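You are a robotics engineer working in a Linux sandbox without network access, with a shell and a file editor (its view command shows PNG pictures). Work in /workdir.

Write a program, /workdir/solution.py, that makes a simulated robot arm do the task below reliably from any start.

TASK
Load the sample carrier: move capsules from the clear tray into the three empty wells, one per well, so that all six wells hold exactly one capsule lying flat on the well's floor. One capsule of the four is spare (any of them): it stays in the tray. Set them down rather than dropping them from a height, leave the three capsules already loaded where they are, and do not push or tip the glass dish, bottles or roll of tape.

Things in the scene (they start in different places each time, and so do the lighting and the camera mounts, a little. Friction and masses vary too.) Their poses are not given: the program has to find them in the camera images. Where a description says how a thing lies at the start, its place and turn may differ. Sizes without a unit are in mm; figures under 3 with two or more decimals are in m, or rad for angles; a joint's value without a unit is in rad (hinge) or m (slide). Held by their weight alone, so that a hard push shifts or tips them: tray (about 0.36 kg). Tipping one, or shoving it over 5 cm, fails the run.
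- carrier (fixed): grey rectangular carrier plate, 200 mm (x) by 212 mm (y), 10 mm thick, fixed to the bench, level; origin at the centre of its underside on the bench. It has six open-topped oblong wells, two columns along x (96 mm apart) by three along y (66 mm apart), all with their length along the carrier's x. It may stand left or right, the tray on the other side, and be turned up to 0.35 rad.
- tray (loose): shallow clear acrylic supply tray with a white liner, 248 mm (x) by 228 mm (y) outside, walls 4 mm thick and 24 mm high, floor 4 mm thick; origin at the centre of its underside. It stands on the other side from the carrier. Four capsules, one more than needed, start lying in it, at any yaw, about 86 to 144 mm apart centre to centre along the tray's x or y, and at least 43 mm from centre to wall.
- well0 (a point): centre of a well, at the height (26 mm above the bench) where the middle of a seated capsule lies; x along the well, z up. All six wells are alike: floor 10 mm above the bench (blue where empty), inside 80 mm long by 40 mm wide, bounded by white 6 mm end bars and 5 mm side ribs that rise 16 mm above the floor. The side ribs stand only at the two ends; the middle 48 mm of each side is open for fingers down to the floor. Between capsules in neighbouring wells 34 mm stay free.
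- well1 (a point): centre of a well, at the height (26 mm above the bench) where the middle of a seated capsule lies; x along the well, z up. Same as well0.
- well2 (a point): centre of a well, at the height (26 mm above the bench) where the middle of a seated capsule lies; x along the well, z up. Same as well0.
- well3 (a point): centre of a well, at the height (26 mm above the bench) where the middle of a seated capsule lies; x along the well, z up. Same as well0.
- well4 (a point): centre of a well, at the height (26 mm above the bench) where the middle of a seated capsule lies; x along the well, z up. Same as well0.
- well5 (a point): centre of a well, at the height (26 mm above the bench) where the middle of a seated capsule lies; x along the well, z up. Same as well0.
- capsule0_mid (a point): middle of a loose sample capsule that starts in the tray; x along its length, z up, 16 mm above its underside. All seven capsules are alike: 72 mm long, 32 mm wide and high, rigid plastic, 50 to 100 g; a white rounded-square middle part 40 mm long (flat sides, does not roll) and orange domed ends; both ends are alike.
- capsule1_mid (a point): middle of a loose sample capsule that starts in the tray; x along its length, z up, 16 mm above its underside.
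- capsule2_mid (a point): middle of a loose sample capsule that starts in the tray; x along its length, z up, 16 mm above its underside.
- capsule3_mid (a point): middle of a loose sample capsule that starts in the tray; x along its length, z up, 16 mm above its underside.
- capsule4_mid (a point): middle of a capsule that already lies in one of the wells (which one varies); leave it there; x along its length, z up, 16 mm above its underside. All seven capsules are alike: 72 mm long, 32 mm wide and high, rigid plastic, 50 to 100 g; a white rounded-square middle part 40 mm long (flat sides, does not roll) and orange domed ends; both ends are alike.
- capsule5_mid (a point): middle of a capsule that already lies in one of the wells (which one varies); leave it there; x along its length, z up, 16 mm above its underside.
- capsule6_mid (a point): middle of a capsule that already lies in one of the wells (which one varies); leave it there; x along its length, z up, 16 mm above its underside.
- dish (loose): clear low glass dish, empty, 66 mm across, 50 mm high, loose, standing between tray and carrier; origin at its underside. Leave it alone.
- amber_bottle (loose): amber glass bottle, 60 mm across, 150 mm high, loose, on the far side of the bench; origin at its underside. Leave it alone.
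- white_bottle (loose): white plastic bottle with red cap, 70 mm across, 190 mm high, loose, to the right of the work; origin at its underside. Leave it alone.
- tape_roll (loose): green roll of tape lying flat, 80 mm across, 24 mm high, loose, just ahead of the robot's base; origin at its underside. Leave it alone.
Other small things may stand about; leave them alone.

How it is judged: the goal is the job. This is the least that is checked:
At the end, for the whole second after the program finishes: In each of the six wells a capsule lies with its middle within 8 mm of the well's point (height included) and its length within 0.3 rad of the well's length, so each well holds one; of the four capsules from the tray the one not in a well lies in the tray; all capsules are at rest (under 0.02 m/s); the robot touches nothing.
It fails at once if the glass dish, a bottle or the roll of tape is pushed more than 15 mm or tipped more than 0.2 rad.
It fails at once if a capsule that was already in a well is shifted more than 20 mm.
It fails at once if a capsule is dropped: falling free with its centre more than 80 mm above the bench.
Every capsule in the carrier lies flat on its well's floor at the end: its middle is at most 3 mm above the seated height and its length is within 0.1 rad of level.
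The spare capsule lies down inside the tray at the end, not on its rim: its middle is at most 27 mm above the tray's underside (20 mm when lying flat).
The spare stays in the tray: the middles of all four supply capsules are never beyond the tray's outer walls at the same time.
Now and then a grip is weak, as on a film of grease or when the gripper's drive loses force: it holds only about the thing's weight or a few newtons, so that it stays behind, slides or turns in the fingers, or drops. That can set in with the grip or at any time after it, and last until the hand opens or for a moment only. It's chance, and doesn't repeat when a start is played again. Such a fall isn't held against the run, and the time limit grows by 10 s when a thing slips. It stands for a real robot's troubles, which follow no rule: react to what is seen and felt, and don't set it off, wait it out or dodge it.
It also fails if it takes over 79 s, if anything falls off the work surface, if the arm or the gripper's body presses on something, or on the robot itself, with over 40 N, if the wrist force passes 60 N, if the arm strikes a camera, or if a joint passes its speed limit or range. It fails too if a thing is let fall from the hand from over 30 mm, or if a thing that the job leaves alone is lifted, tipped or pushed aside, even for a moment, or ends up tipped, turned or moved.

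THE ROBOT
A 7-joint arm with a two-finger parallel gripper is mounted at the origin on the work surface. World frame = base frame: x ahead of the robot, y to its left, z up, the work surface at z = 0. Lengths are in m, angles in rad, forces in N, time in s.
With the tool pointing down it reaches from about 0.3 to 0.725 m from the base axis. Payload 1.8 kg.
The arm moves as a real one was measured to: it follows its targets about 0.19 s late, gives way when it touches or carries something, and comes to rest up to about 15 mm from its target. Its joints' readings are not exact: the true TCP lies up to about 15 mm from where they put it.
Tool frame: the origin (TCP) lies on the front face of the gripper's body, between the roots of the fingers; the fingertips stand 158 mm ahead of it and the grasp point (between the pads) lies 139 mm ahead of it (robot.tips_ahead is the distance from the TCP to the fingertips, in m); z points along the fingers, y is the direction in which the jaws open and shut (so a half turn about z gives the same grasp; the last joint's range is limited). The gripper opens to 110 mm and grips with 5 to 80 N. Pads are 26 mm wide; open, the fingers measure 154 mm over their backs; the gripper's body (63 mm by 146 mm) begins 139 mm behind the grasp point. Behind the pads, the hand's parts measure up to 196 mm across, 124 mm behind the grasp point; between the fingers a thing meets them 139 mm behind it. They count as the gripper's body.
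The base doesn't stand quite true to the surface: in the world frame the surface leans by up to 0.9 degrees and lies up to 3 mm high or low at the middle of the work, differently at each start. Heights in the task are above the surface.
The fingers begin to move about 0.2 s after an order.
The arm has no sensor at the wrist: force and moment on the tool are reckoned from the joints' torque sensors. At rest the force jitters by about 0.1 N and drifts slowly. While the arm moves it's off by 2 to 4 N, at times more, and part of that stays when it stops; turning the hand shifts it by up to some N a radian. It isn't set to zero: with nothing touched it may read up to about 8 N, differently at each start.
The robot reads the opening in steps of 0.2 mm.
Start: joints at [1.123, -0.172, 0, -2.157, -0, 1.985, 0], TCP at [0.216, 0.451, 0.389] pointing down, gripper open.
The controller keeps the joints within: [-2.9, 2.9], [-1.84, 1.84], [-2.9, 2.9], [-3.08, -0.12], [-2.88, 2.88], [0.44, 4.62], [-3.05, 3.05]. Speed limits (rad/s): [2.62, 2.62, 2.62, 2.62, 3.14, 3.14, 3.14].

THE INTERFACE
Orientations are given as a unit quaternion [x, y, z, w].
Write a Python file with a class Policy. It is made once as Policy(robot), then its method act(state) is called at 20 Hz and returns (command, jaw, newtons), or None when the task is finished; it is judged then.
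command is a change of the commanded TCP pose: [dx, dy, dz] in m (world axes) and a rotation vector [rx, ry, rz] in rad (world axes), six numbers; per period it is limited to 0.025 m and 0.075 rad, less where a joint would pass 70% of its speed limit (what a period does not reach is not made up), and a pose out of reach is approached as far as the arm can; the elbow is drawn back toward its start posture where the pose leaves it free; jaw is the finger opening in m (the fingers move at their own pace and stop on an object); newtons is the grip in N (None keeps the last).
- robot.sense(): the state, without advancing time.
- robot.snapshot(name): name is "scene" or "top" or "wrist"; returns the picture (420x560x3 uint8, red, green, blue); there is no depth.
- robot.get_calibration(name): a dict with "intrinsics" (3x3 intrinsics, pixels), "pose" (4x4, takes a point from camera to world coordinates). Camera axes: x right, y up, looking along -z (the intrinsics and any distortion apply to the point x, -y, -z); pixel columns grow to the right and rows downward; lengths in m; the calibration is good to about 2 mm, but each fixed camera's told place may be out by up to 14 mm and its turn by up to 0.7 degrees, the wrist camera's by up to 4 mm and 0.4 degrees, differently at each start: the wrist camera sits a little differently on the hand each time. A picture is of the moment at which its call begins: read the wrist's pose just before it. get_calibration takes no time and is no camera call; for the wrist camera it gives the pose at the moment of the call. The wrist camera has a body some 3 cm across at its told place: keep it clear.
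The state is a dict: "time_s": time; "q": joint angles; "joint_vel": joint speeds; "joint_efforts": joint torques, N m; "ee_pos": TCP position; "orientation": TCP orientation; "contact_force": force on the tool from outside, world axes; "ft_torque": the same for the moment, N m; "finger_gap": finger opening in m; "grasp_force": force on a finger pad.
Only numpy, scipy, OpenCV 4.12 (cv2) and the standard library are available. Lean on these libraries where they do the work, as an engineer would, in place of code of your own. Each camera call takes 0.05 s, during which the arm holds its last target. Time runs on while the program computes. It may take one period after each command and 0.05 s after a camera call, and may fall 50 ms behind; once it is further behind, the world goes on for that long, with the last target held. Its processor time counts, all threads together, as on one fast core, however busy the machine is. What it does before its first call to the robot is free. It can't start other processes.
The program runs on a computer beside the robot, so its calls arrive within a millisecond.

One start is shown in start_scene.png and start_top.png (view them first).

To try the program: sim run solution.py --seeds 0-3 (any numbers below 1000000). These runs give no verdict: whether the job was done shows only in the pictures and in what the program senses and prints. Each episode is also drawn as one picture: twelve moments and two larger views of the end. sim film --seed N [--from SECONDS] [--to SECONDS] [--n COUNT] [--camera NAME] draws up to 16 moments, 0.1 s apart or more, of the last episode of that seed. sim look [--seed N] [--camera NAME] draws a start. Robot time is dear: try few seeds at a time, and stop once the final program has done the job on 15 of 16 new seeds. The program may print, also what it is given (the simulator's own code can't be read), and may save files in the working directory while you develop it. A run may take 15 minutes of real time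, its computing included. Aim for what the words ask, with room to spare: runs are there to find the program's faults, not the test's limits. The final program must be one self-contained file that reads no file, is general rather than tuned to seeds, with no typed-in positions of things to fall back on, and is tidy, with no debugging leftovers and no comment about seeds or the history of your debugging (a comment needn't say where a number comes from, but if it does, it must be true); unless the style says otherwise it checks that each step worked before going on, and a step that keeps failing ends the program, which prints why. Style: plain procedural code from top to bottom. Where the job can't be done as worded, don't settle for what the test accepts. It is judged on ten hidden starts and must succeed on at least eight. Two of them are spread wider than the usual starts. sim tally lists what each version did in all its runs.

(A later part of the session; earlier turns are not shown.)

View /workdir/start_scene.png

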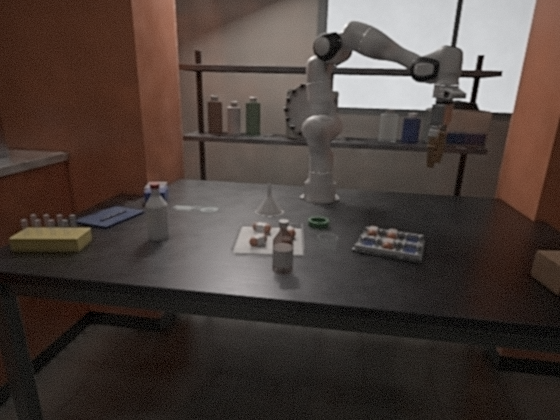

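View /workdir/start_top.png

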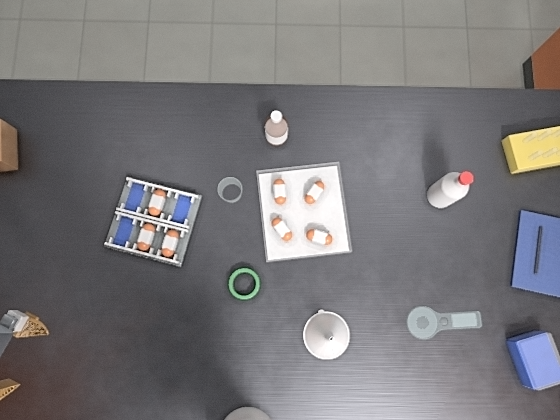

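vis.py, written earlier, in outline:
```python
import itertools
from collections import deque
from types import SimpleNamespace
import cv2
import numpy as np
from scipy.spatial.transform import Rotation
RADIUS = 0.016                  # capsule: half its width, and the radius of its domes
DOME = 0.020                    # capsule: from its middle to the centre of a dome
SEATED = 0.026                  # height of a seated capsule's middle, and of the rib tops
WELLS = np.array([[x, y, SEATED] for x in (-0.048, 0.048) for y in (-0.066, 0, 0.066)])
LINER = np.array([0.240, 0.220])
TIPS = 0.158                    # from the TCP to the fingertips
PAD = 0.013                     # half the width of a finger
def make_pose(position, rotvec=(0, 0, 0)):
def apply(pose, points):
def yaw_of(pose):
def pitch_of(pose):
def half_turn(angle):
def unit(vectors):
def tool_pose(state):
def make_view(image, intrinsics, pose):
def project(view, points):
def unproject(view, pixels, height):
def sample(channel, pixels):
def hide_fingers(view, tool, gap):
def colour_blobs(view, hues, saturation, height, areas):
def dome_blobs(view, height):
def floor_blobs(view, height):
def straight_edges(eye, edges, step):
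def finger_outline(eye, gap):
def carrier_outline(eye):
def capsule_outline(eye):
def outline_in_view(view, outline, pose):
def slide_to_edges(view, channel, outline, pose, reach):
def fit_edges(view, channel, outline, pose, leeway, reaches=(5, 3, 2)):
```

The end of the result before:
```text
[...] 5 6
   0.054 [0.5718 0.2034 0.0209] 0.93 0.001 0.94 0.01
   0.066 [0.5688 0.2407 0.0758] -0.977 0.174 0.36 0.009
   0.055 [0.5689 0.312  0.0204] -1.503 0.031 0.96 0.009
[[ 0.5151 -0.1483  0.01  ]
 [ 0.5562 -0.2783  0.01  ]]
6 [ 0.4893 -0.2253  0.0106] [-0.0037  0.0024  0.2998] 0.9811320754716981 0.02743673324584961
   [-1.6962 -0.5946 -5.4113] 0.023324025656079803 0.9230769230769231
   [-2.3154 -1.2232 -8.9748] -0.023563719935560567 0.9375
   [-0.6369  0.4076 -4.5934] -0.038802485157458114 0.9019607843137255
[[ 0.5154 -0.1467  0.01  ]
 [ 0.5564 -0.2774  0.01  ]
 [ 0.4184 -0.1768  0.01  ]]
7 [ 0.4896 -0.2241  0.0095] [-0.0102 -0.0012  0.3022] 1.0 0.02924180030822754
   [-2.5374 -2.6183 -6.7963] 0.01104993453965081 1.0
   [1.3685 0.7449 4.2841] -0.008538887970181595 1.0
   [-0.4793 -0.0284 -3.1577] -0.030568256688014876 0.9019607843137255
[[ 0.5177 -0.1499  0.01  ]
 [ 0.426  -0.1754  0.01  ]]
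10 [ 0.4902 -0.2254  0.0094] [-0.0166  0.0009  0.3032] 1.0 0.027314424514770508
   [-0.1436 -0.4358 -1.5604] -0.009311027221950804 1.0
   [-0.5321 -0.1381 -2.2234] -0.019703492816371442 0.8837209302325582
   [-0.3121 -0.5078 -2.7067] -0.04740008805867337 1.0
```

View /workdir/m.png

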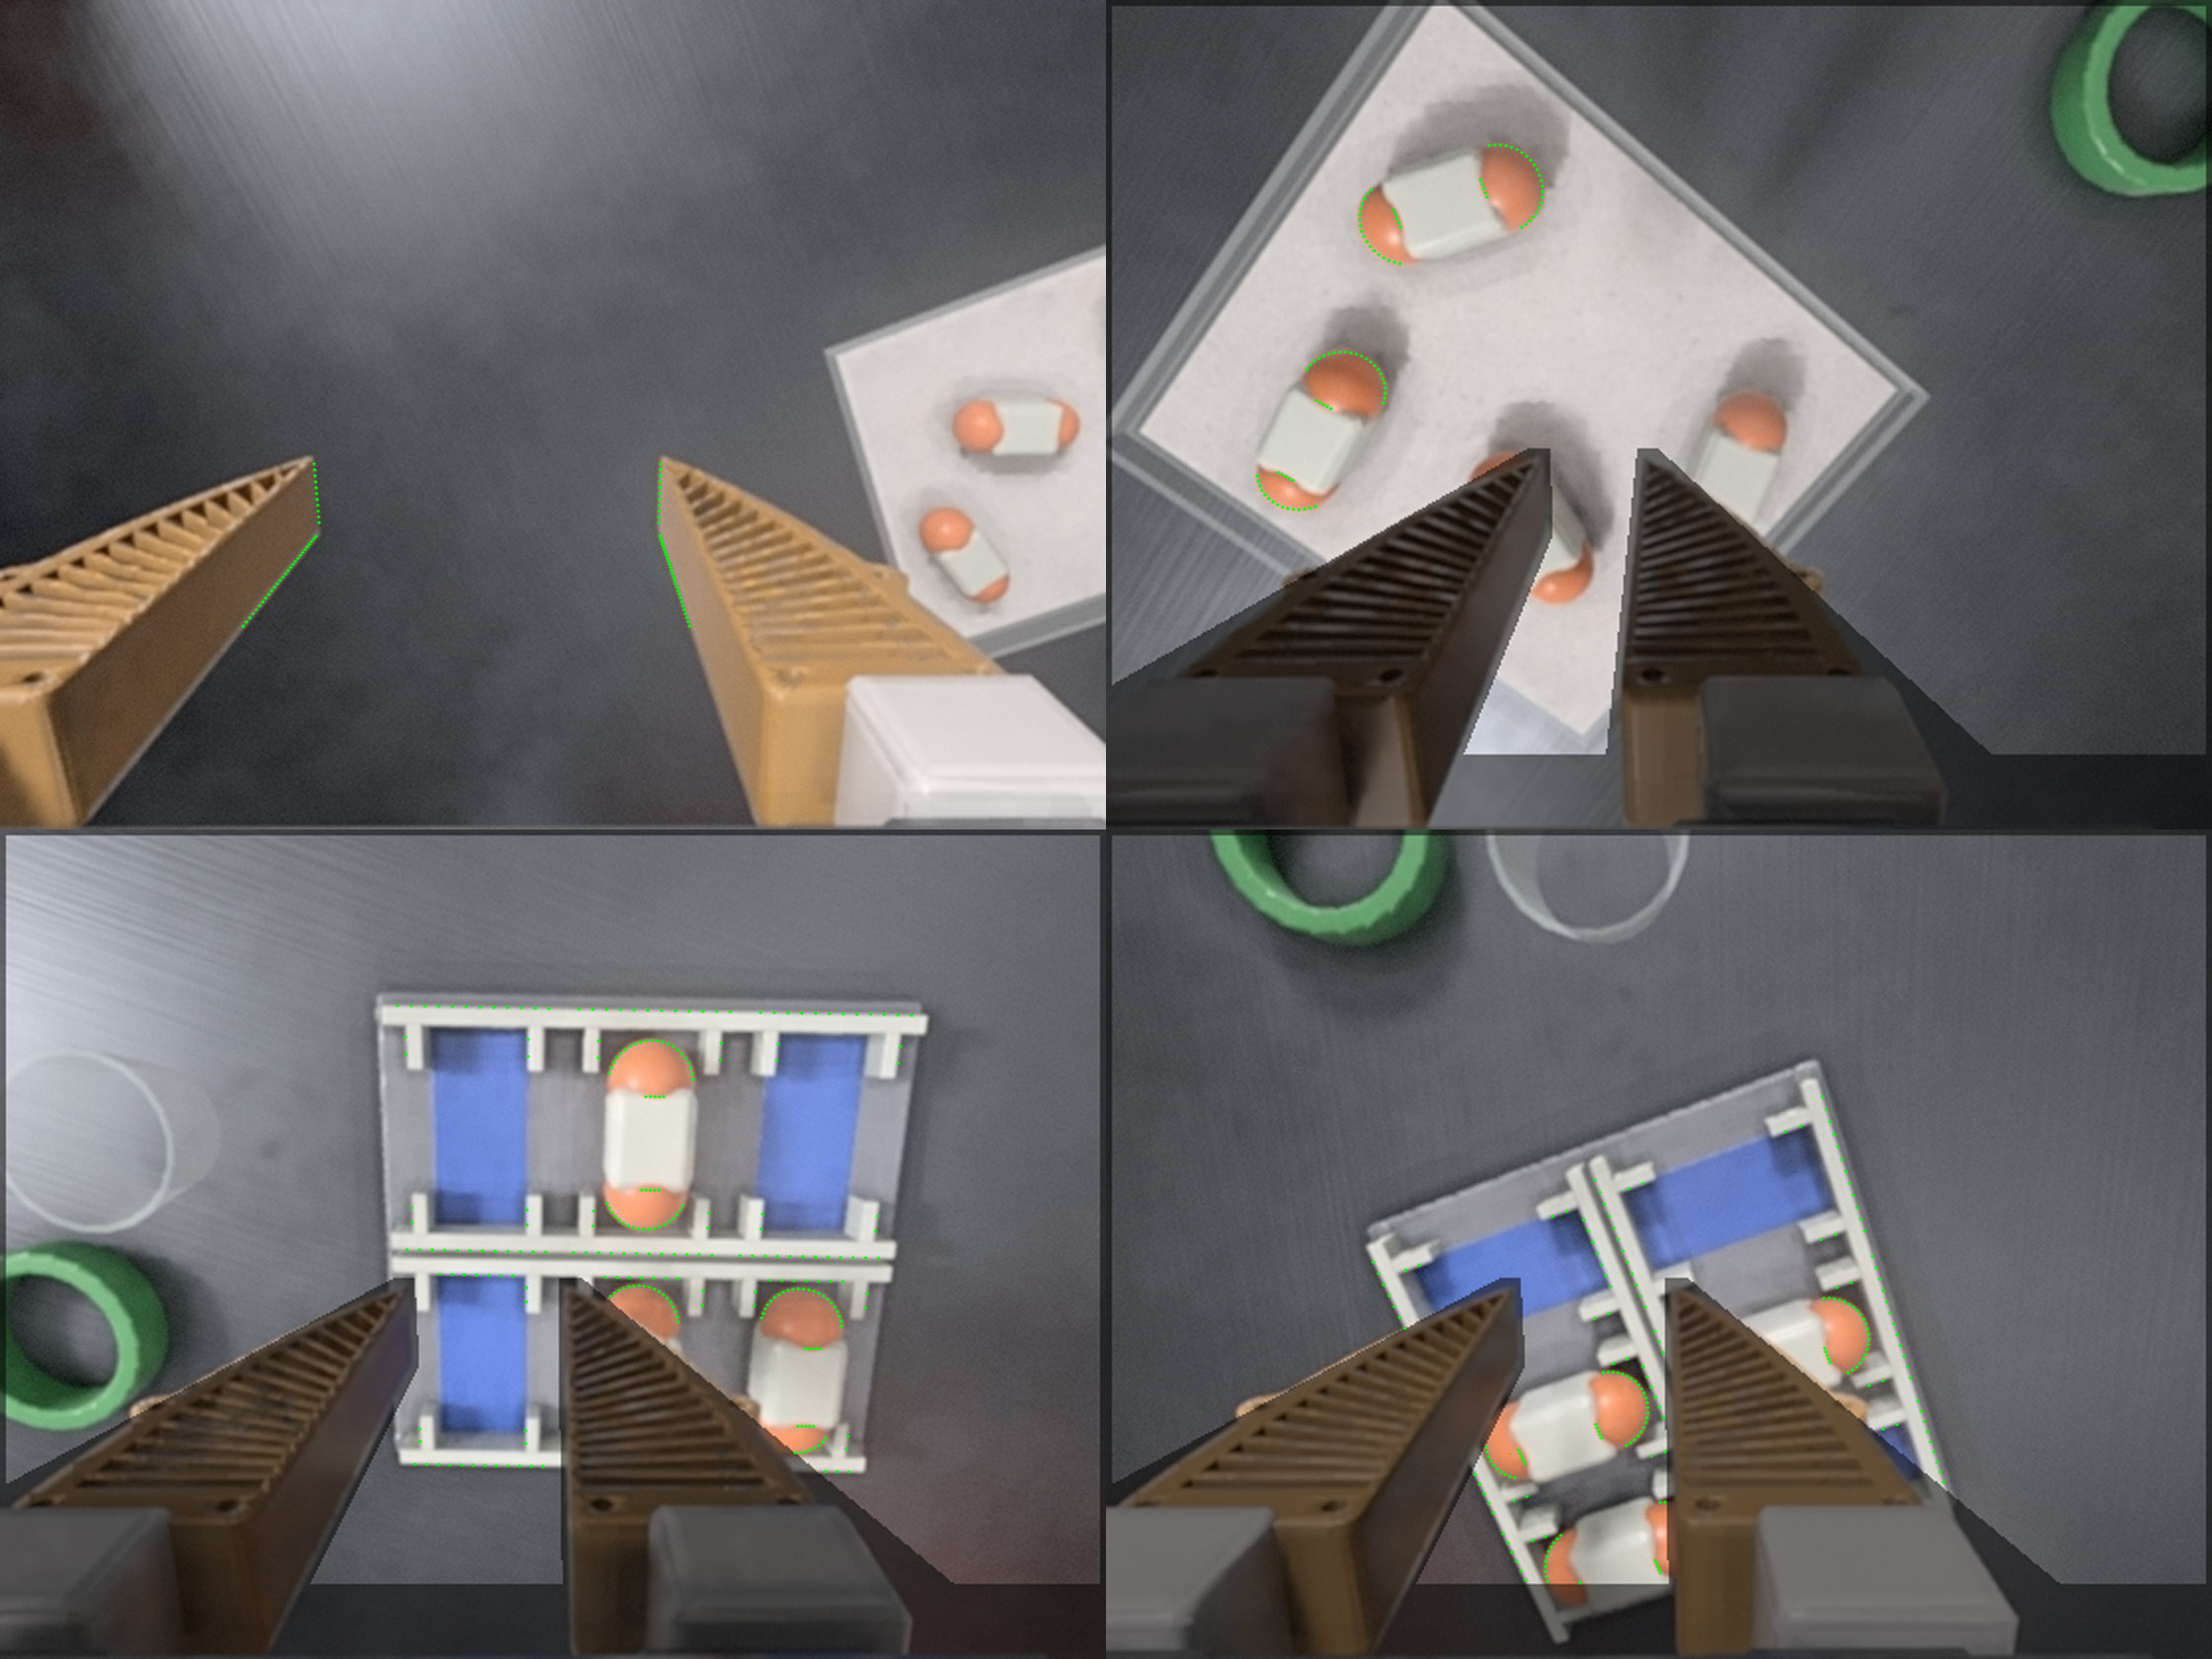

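```bash
cd /workdir; for s in $(seq 7 24); do f=$(sim look --seed $s --camera top | cut -d' ' -f2); cp $f d/t$s.png; done; for s in 1 2 3 4 5 6; do cp pics/look_$s.png d/t$s.png; done
cat > t2.py <<'E'
from vis import *
import pickle
np.set_printoptions(precision=1,suppress=True,linewidth=150)
log,shots=pickle.load(open('d/probe.pk','rb'))
for st,p in log[62:92]+log[145:200:2]:
    print(round(st['time_s'],2),p*1000,st['ee_pos']*1000,st['contact_force'])
a=[cv2.imread(f'd/t{i}.png')[60:380,60:520] for i in range(7,23)]
cv2.imwrite('m.png',np.vstack([np.hstack(a[i:i+4]) for i in range(0,16,4)]))
E
python3 t2.py
```

View /workdir/m.png

```text
3.3 [470.  250.  329.3] [466.  246.  331.4] [-4.6 -3.7 -1.7]
3.35 [470.  250.  327.9] [466.1 246.  331.4] [-4.4 -3.7 -1.7]
3.4 [470.  250.  325.4] [466.1 246.  331.4] [-4.4 -3.4 -1.4]
3.45 [470.  250.  321.7] [466.1 246.  331.2] [-4.6 -3.2 -1.5]
3.5 [470. 250. 317.] [466.3 246.1 330.7] [-4.3 -3.2 -1.6]
3.55 [470.  250.  311.2] [466.7 246.3 329.8] [-3.9 -3.  -1.3]
3.6 [470.  250.  304.6] [467.5 246.6 328.2] [-3.8 -3.2 -1. ]
3.65 [470.  250.  297.5] [468.4 247.  325.6] [-3.9 -3.3 -0.7]
3.7 [470. 250. 290.] [469.3 247.4 321.7] [-3.7 -3.3 -1.2]
3.75 [470.  250.  282.5] [470.  247.7 316.4] [-3.  -2.8 -1.3]
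3.8 [470.  250.  275.4] [470.4 247.9 309.9] [-3.4 -2.2 -1.5]
3.85 [470.  250.  268.8] [470.7 248.  302.5] [-3.5 -2.4 -1.6]
3.9 [470. 250. 263.] [470.8 248.1 294.6] [-4.1 -2.9 -0.5]
3.95 [470.  250.  258.3] [470.8 248.1 286.5] [-3.5 -3.2 -0.8]
4.0 [470.  250.  254.6] [470.7 248.1 278.7] [-3.9 -3.1 -1.3]
4.05 [470.  250.  252.1] [470.6 248.1 271.4] [-4.2 -2.9 -1.5]
4.1 [470.  250.  250.7] [470.5 248.1 265.1] [-3.9 -2.7 -2.6]
4.15 [470.  250.  250.1] [470.4 248.  259.8] [-3.5 -3.1 -2. ]
4.2 [470. 250. 250.] [470.4 248.  255.8] [-3.6 -3.7 -2.1]
4.25 [470. 250. 250.] [470.5 248.  253. ] [-3.7 -3.6 -2.3]
4.3 [470. 250. 250.] [470.7 248.  251.4] [-3.8 -3.1 -1.7]
4.35 [470. 250. 250.] [470.8 248.1 250.8] [-4.2 -2.9 -1.6]
4.4 [470. 250. 250.] [470.8 248.  250.8] [-4.2 -3.3 -0.9]
4.45 [470. 250. 250.] [470.9 248.1 250.8] [-4.3 -3.4 -1.5]
4.5 [470. 250. 250.] [471.  248.1 250.9] [-4.  -3.3 -1.3]
4.55 [470. 250. 250.] [471.  248.1 250.9] [-4.2 -3.3 -1.5]
4.6 [470. 250. 250.] [471.1 248.1 250.9] [-4.1 -3.4 -1.6]
4.65 [470. 250. 250.] [471.1 248.1 250.9] [-4.2 -3.6 -1.4]
4.7 [470. 250. 250.] [471.1 248.1 250.8] [-4.4 -3.5 -1.4]
4.75 [470. 250. 250.] [471.1 248.1 250.8] [-4.1 -3.2 -1.5]
7.5 [470. 250. 250.] [471.2 247.8 250.7] [-6.8  1.1 -0.3]
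7.6 [470. 250. 250.] [471.2 247.8 250.7] [-6.7  1.  -0.3]
7.7 [470. 250. 250.] [471.2 247.8 250.7] [-6.6  0.8 -0.4]
7.85 [470.  249.9 250. ] [471.2 247.8 250.7] [-6.7  1.  -0.3]
7.95 [470.  248.4 250.3] [471.2 247.8 250.7] [-6.7  0.8 -0.4]
8.05 [470.  243.3 251.3] [471.3 247.6 250.7] [-6.9  1.2 -0.2]
8.15 [470.  233.  253.2] [471.9 246.5 250.7] [-6.9  1.8 -0. ]
8.25 [470.  216.9 256.3] [473.4 242.8 250.6] [-7.5  2.8 -0.6]
8.35 [470.  194.7 260.5] [475.1 234.1 250.9] [-7.7  1.7 -0.9]
8.45 [470.  167.  265.8] [477.3 218.7 252.5] [-7.4  2.4 -2.1]
8.55 [470.  134.4 272. ] [480.  195.8 256. ] [-7.8  1.7 -0.8]
8.65 [470.   98.2 278.9] [482.8 166.4 261.2] [-7.5  0.7 -1.3]
8.75 [470.   59.7 286.3] [485.1 131.7 267.7] [-6.5  0.7 -1.4]
8.85 [470.   20.3 293.7] [485.8  92.7 275.2] [-6.6 -0.7 -0.5]
8.95 [470.  -18.2 301.1] [485.2  51.8 283.6] [-6.7 -1.3 -2.3]
9.05 [470.  -54.4 308. ] [483.8  10.9 292.2] [-4.7 -2.2 -1.4]
9.15 [470.  -87.  314.2] [481.  -28.2 299.8] [-4.7 -4.1  0.3]
9.25 [ 470.  -114.7  319.5] [476.9 -63.8 305.8] [-4.9 -3.  -1.1]
9.35 [ 470.  -136.9  323.7] [473.7 -94.9 311.4] [-5.3 -3.3 -0.8]
9.45 [ 470.  -153.   326.8] [ 471.3 -120.5  317.2] [-4.1 -4.7 -1.4]
9.55 [ 470.  -163.3  328.7] [ 469.4 -140.3  323.1] [-3.7 -3.6 -0.9]
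9.65 [ 470.  -168.4  329.7] [ 468.2 -154.3  327.8] [-3.5 -4.2 -0.2]
9.75 [ 470.  -169.9  330. ] [ 467.9 -163.2  330.3] [-3.8 -3.3  0.4]
9.85 [ 470. -170.  330.] [ 468.1 -168.   331. ] [-4.6 -3.9 -0.3]
9.95 [ 470. -170.  330.] [ 468.6 -169.3  330.5] [-4.8 -3.7 -1. ]
10.05 [ 470. -170.  330.] [ 469.2 -168.7  329.8] [-4.4 -3.5 -0.7]
10.15 [ 470. -170.  330.] [ 469.6 -167.8  329.3] [-4.1 -3.7 -0.6]
10.25 [ 470. -170.  330.] [ 469.7 -167.5  329.1] [-4.  -4.  -0.7]
```

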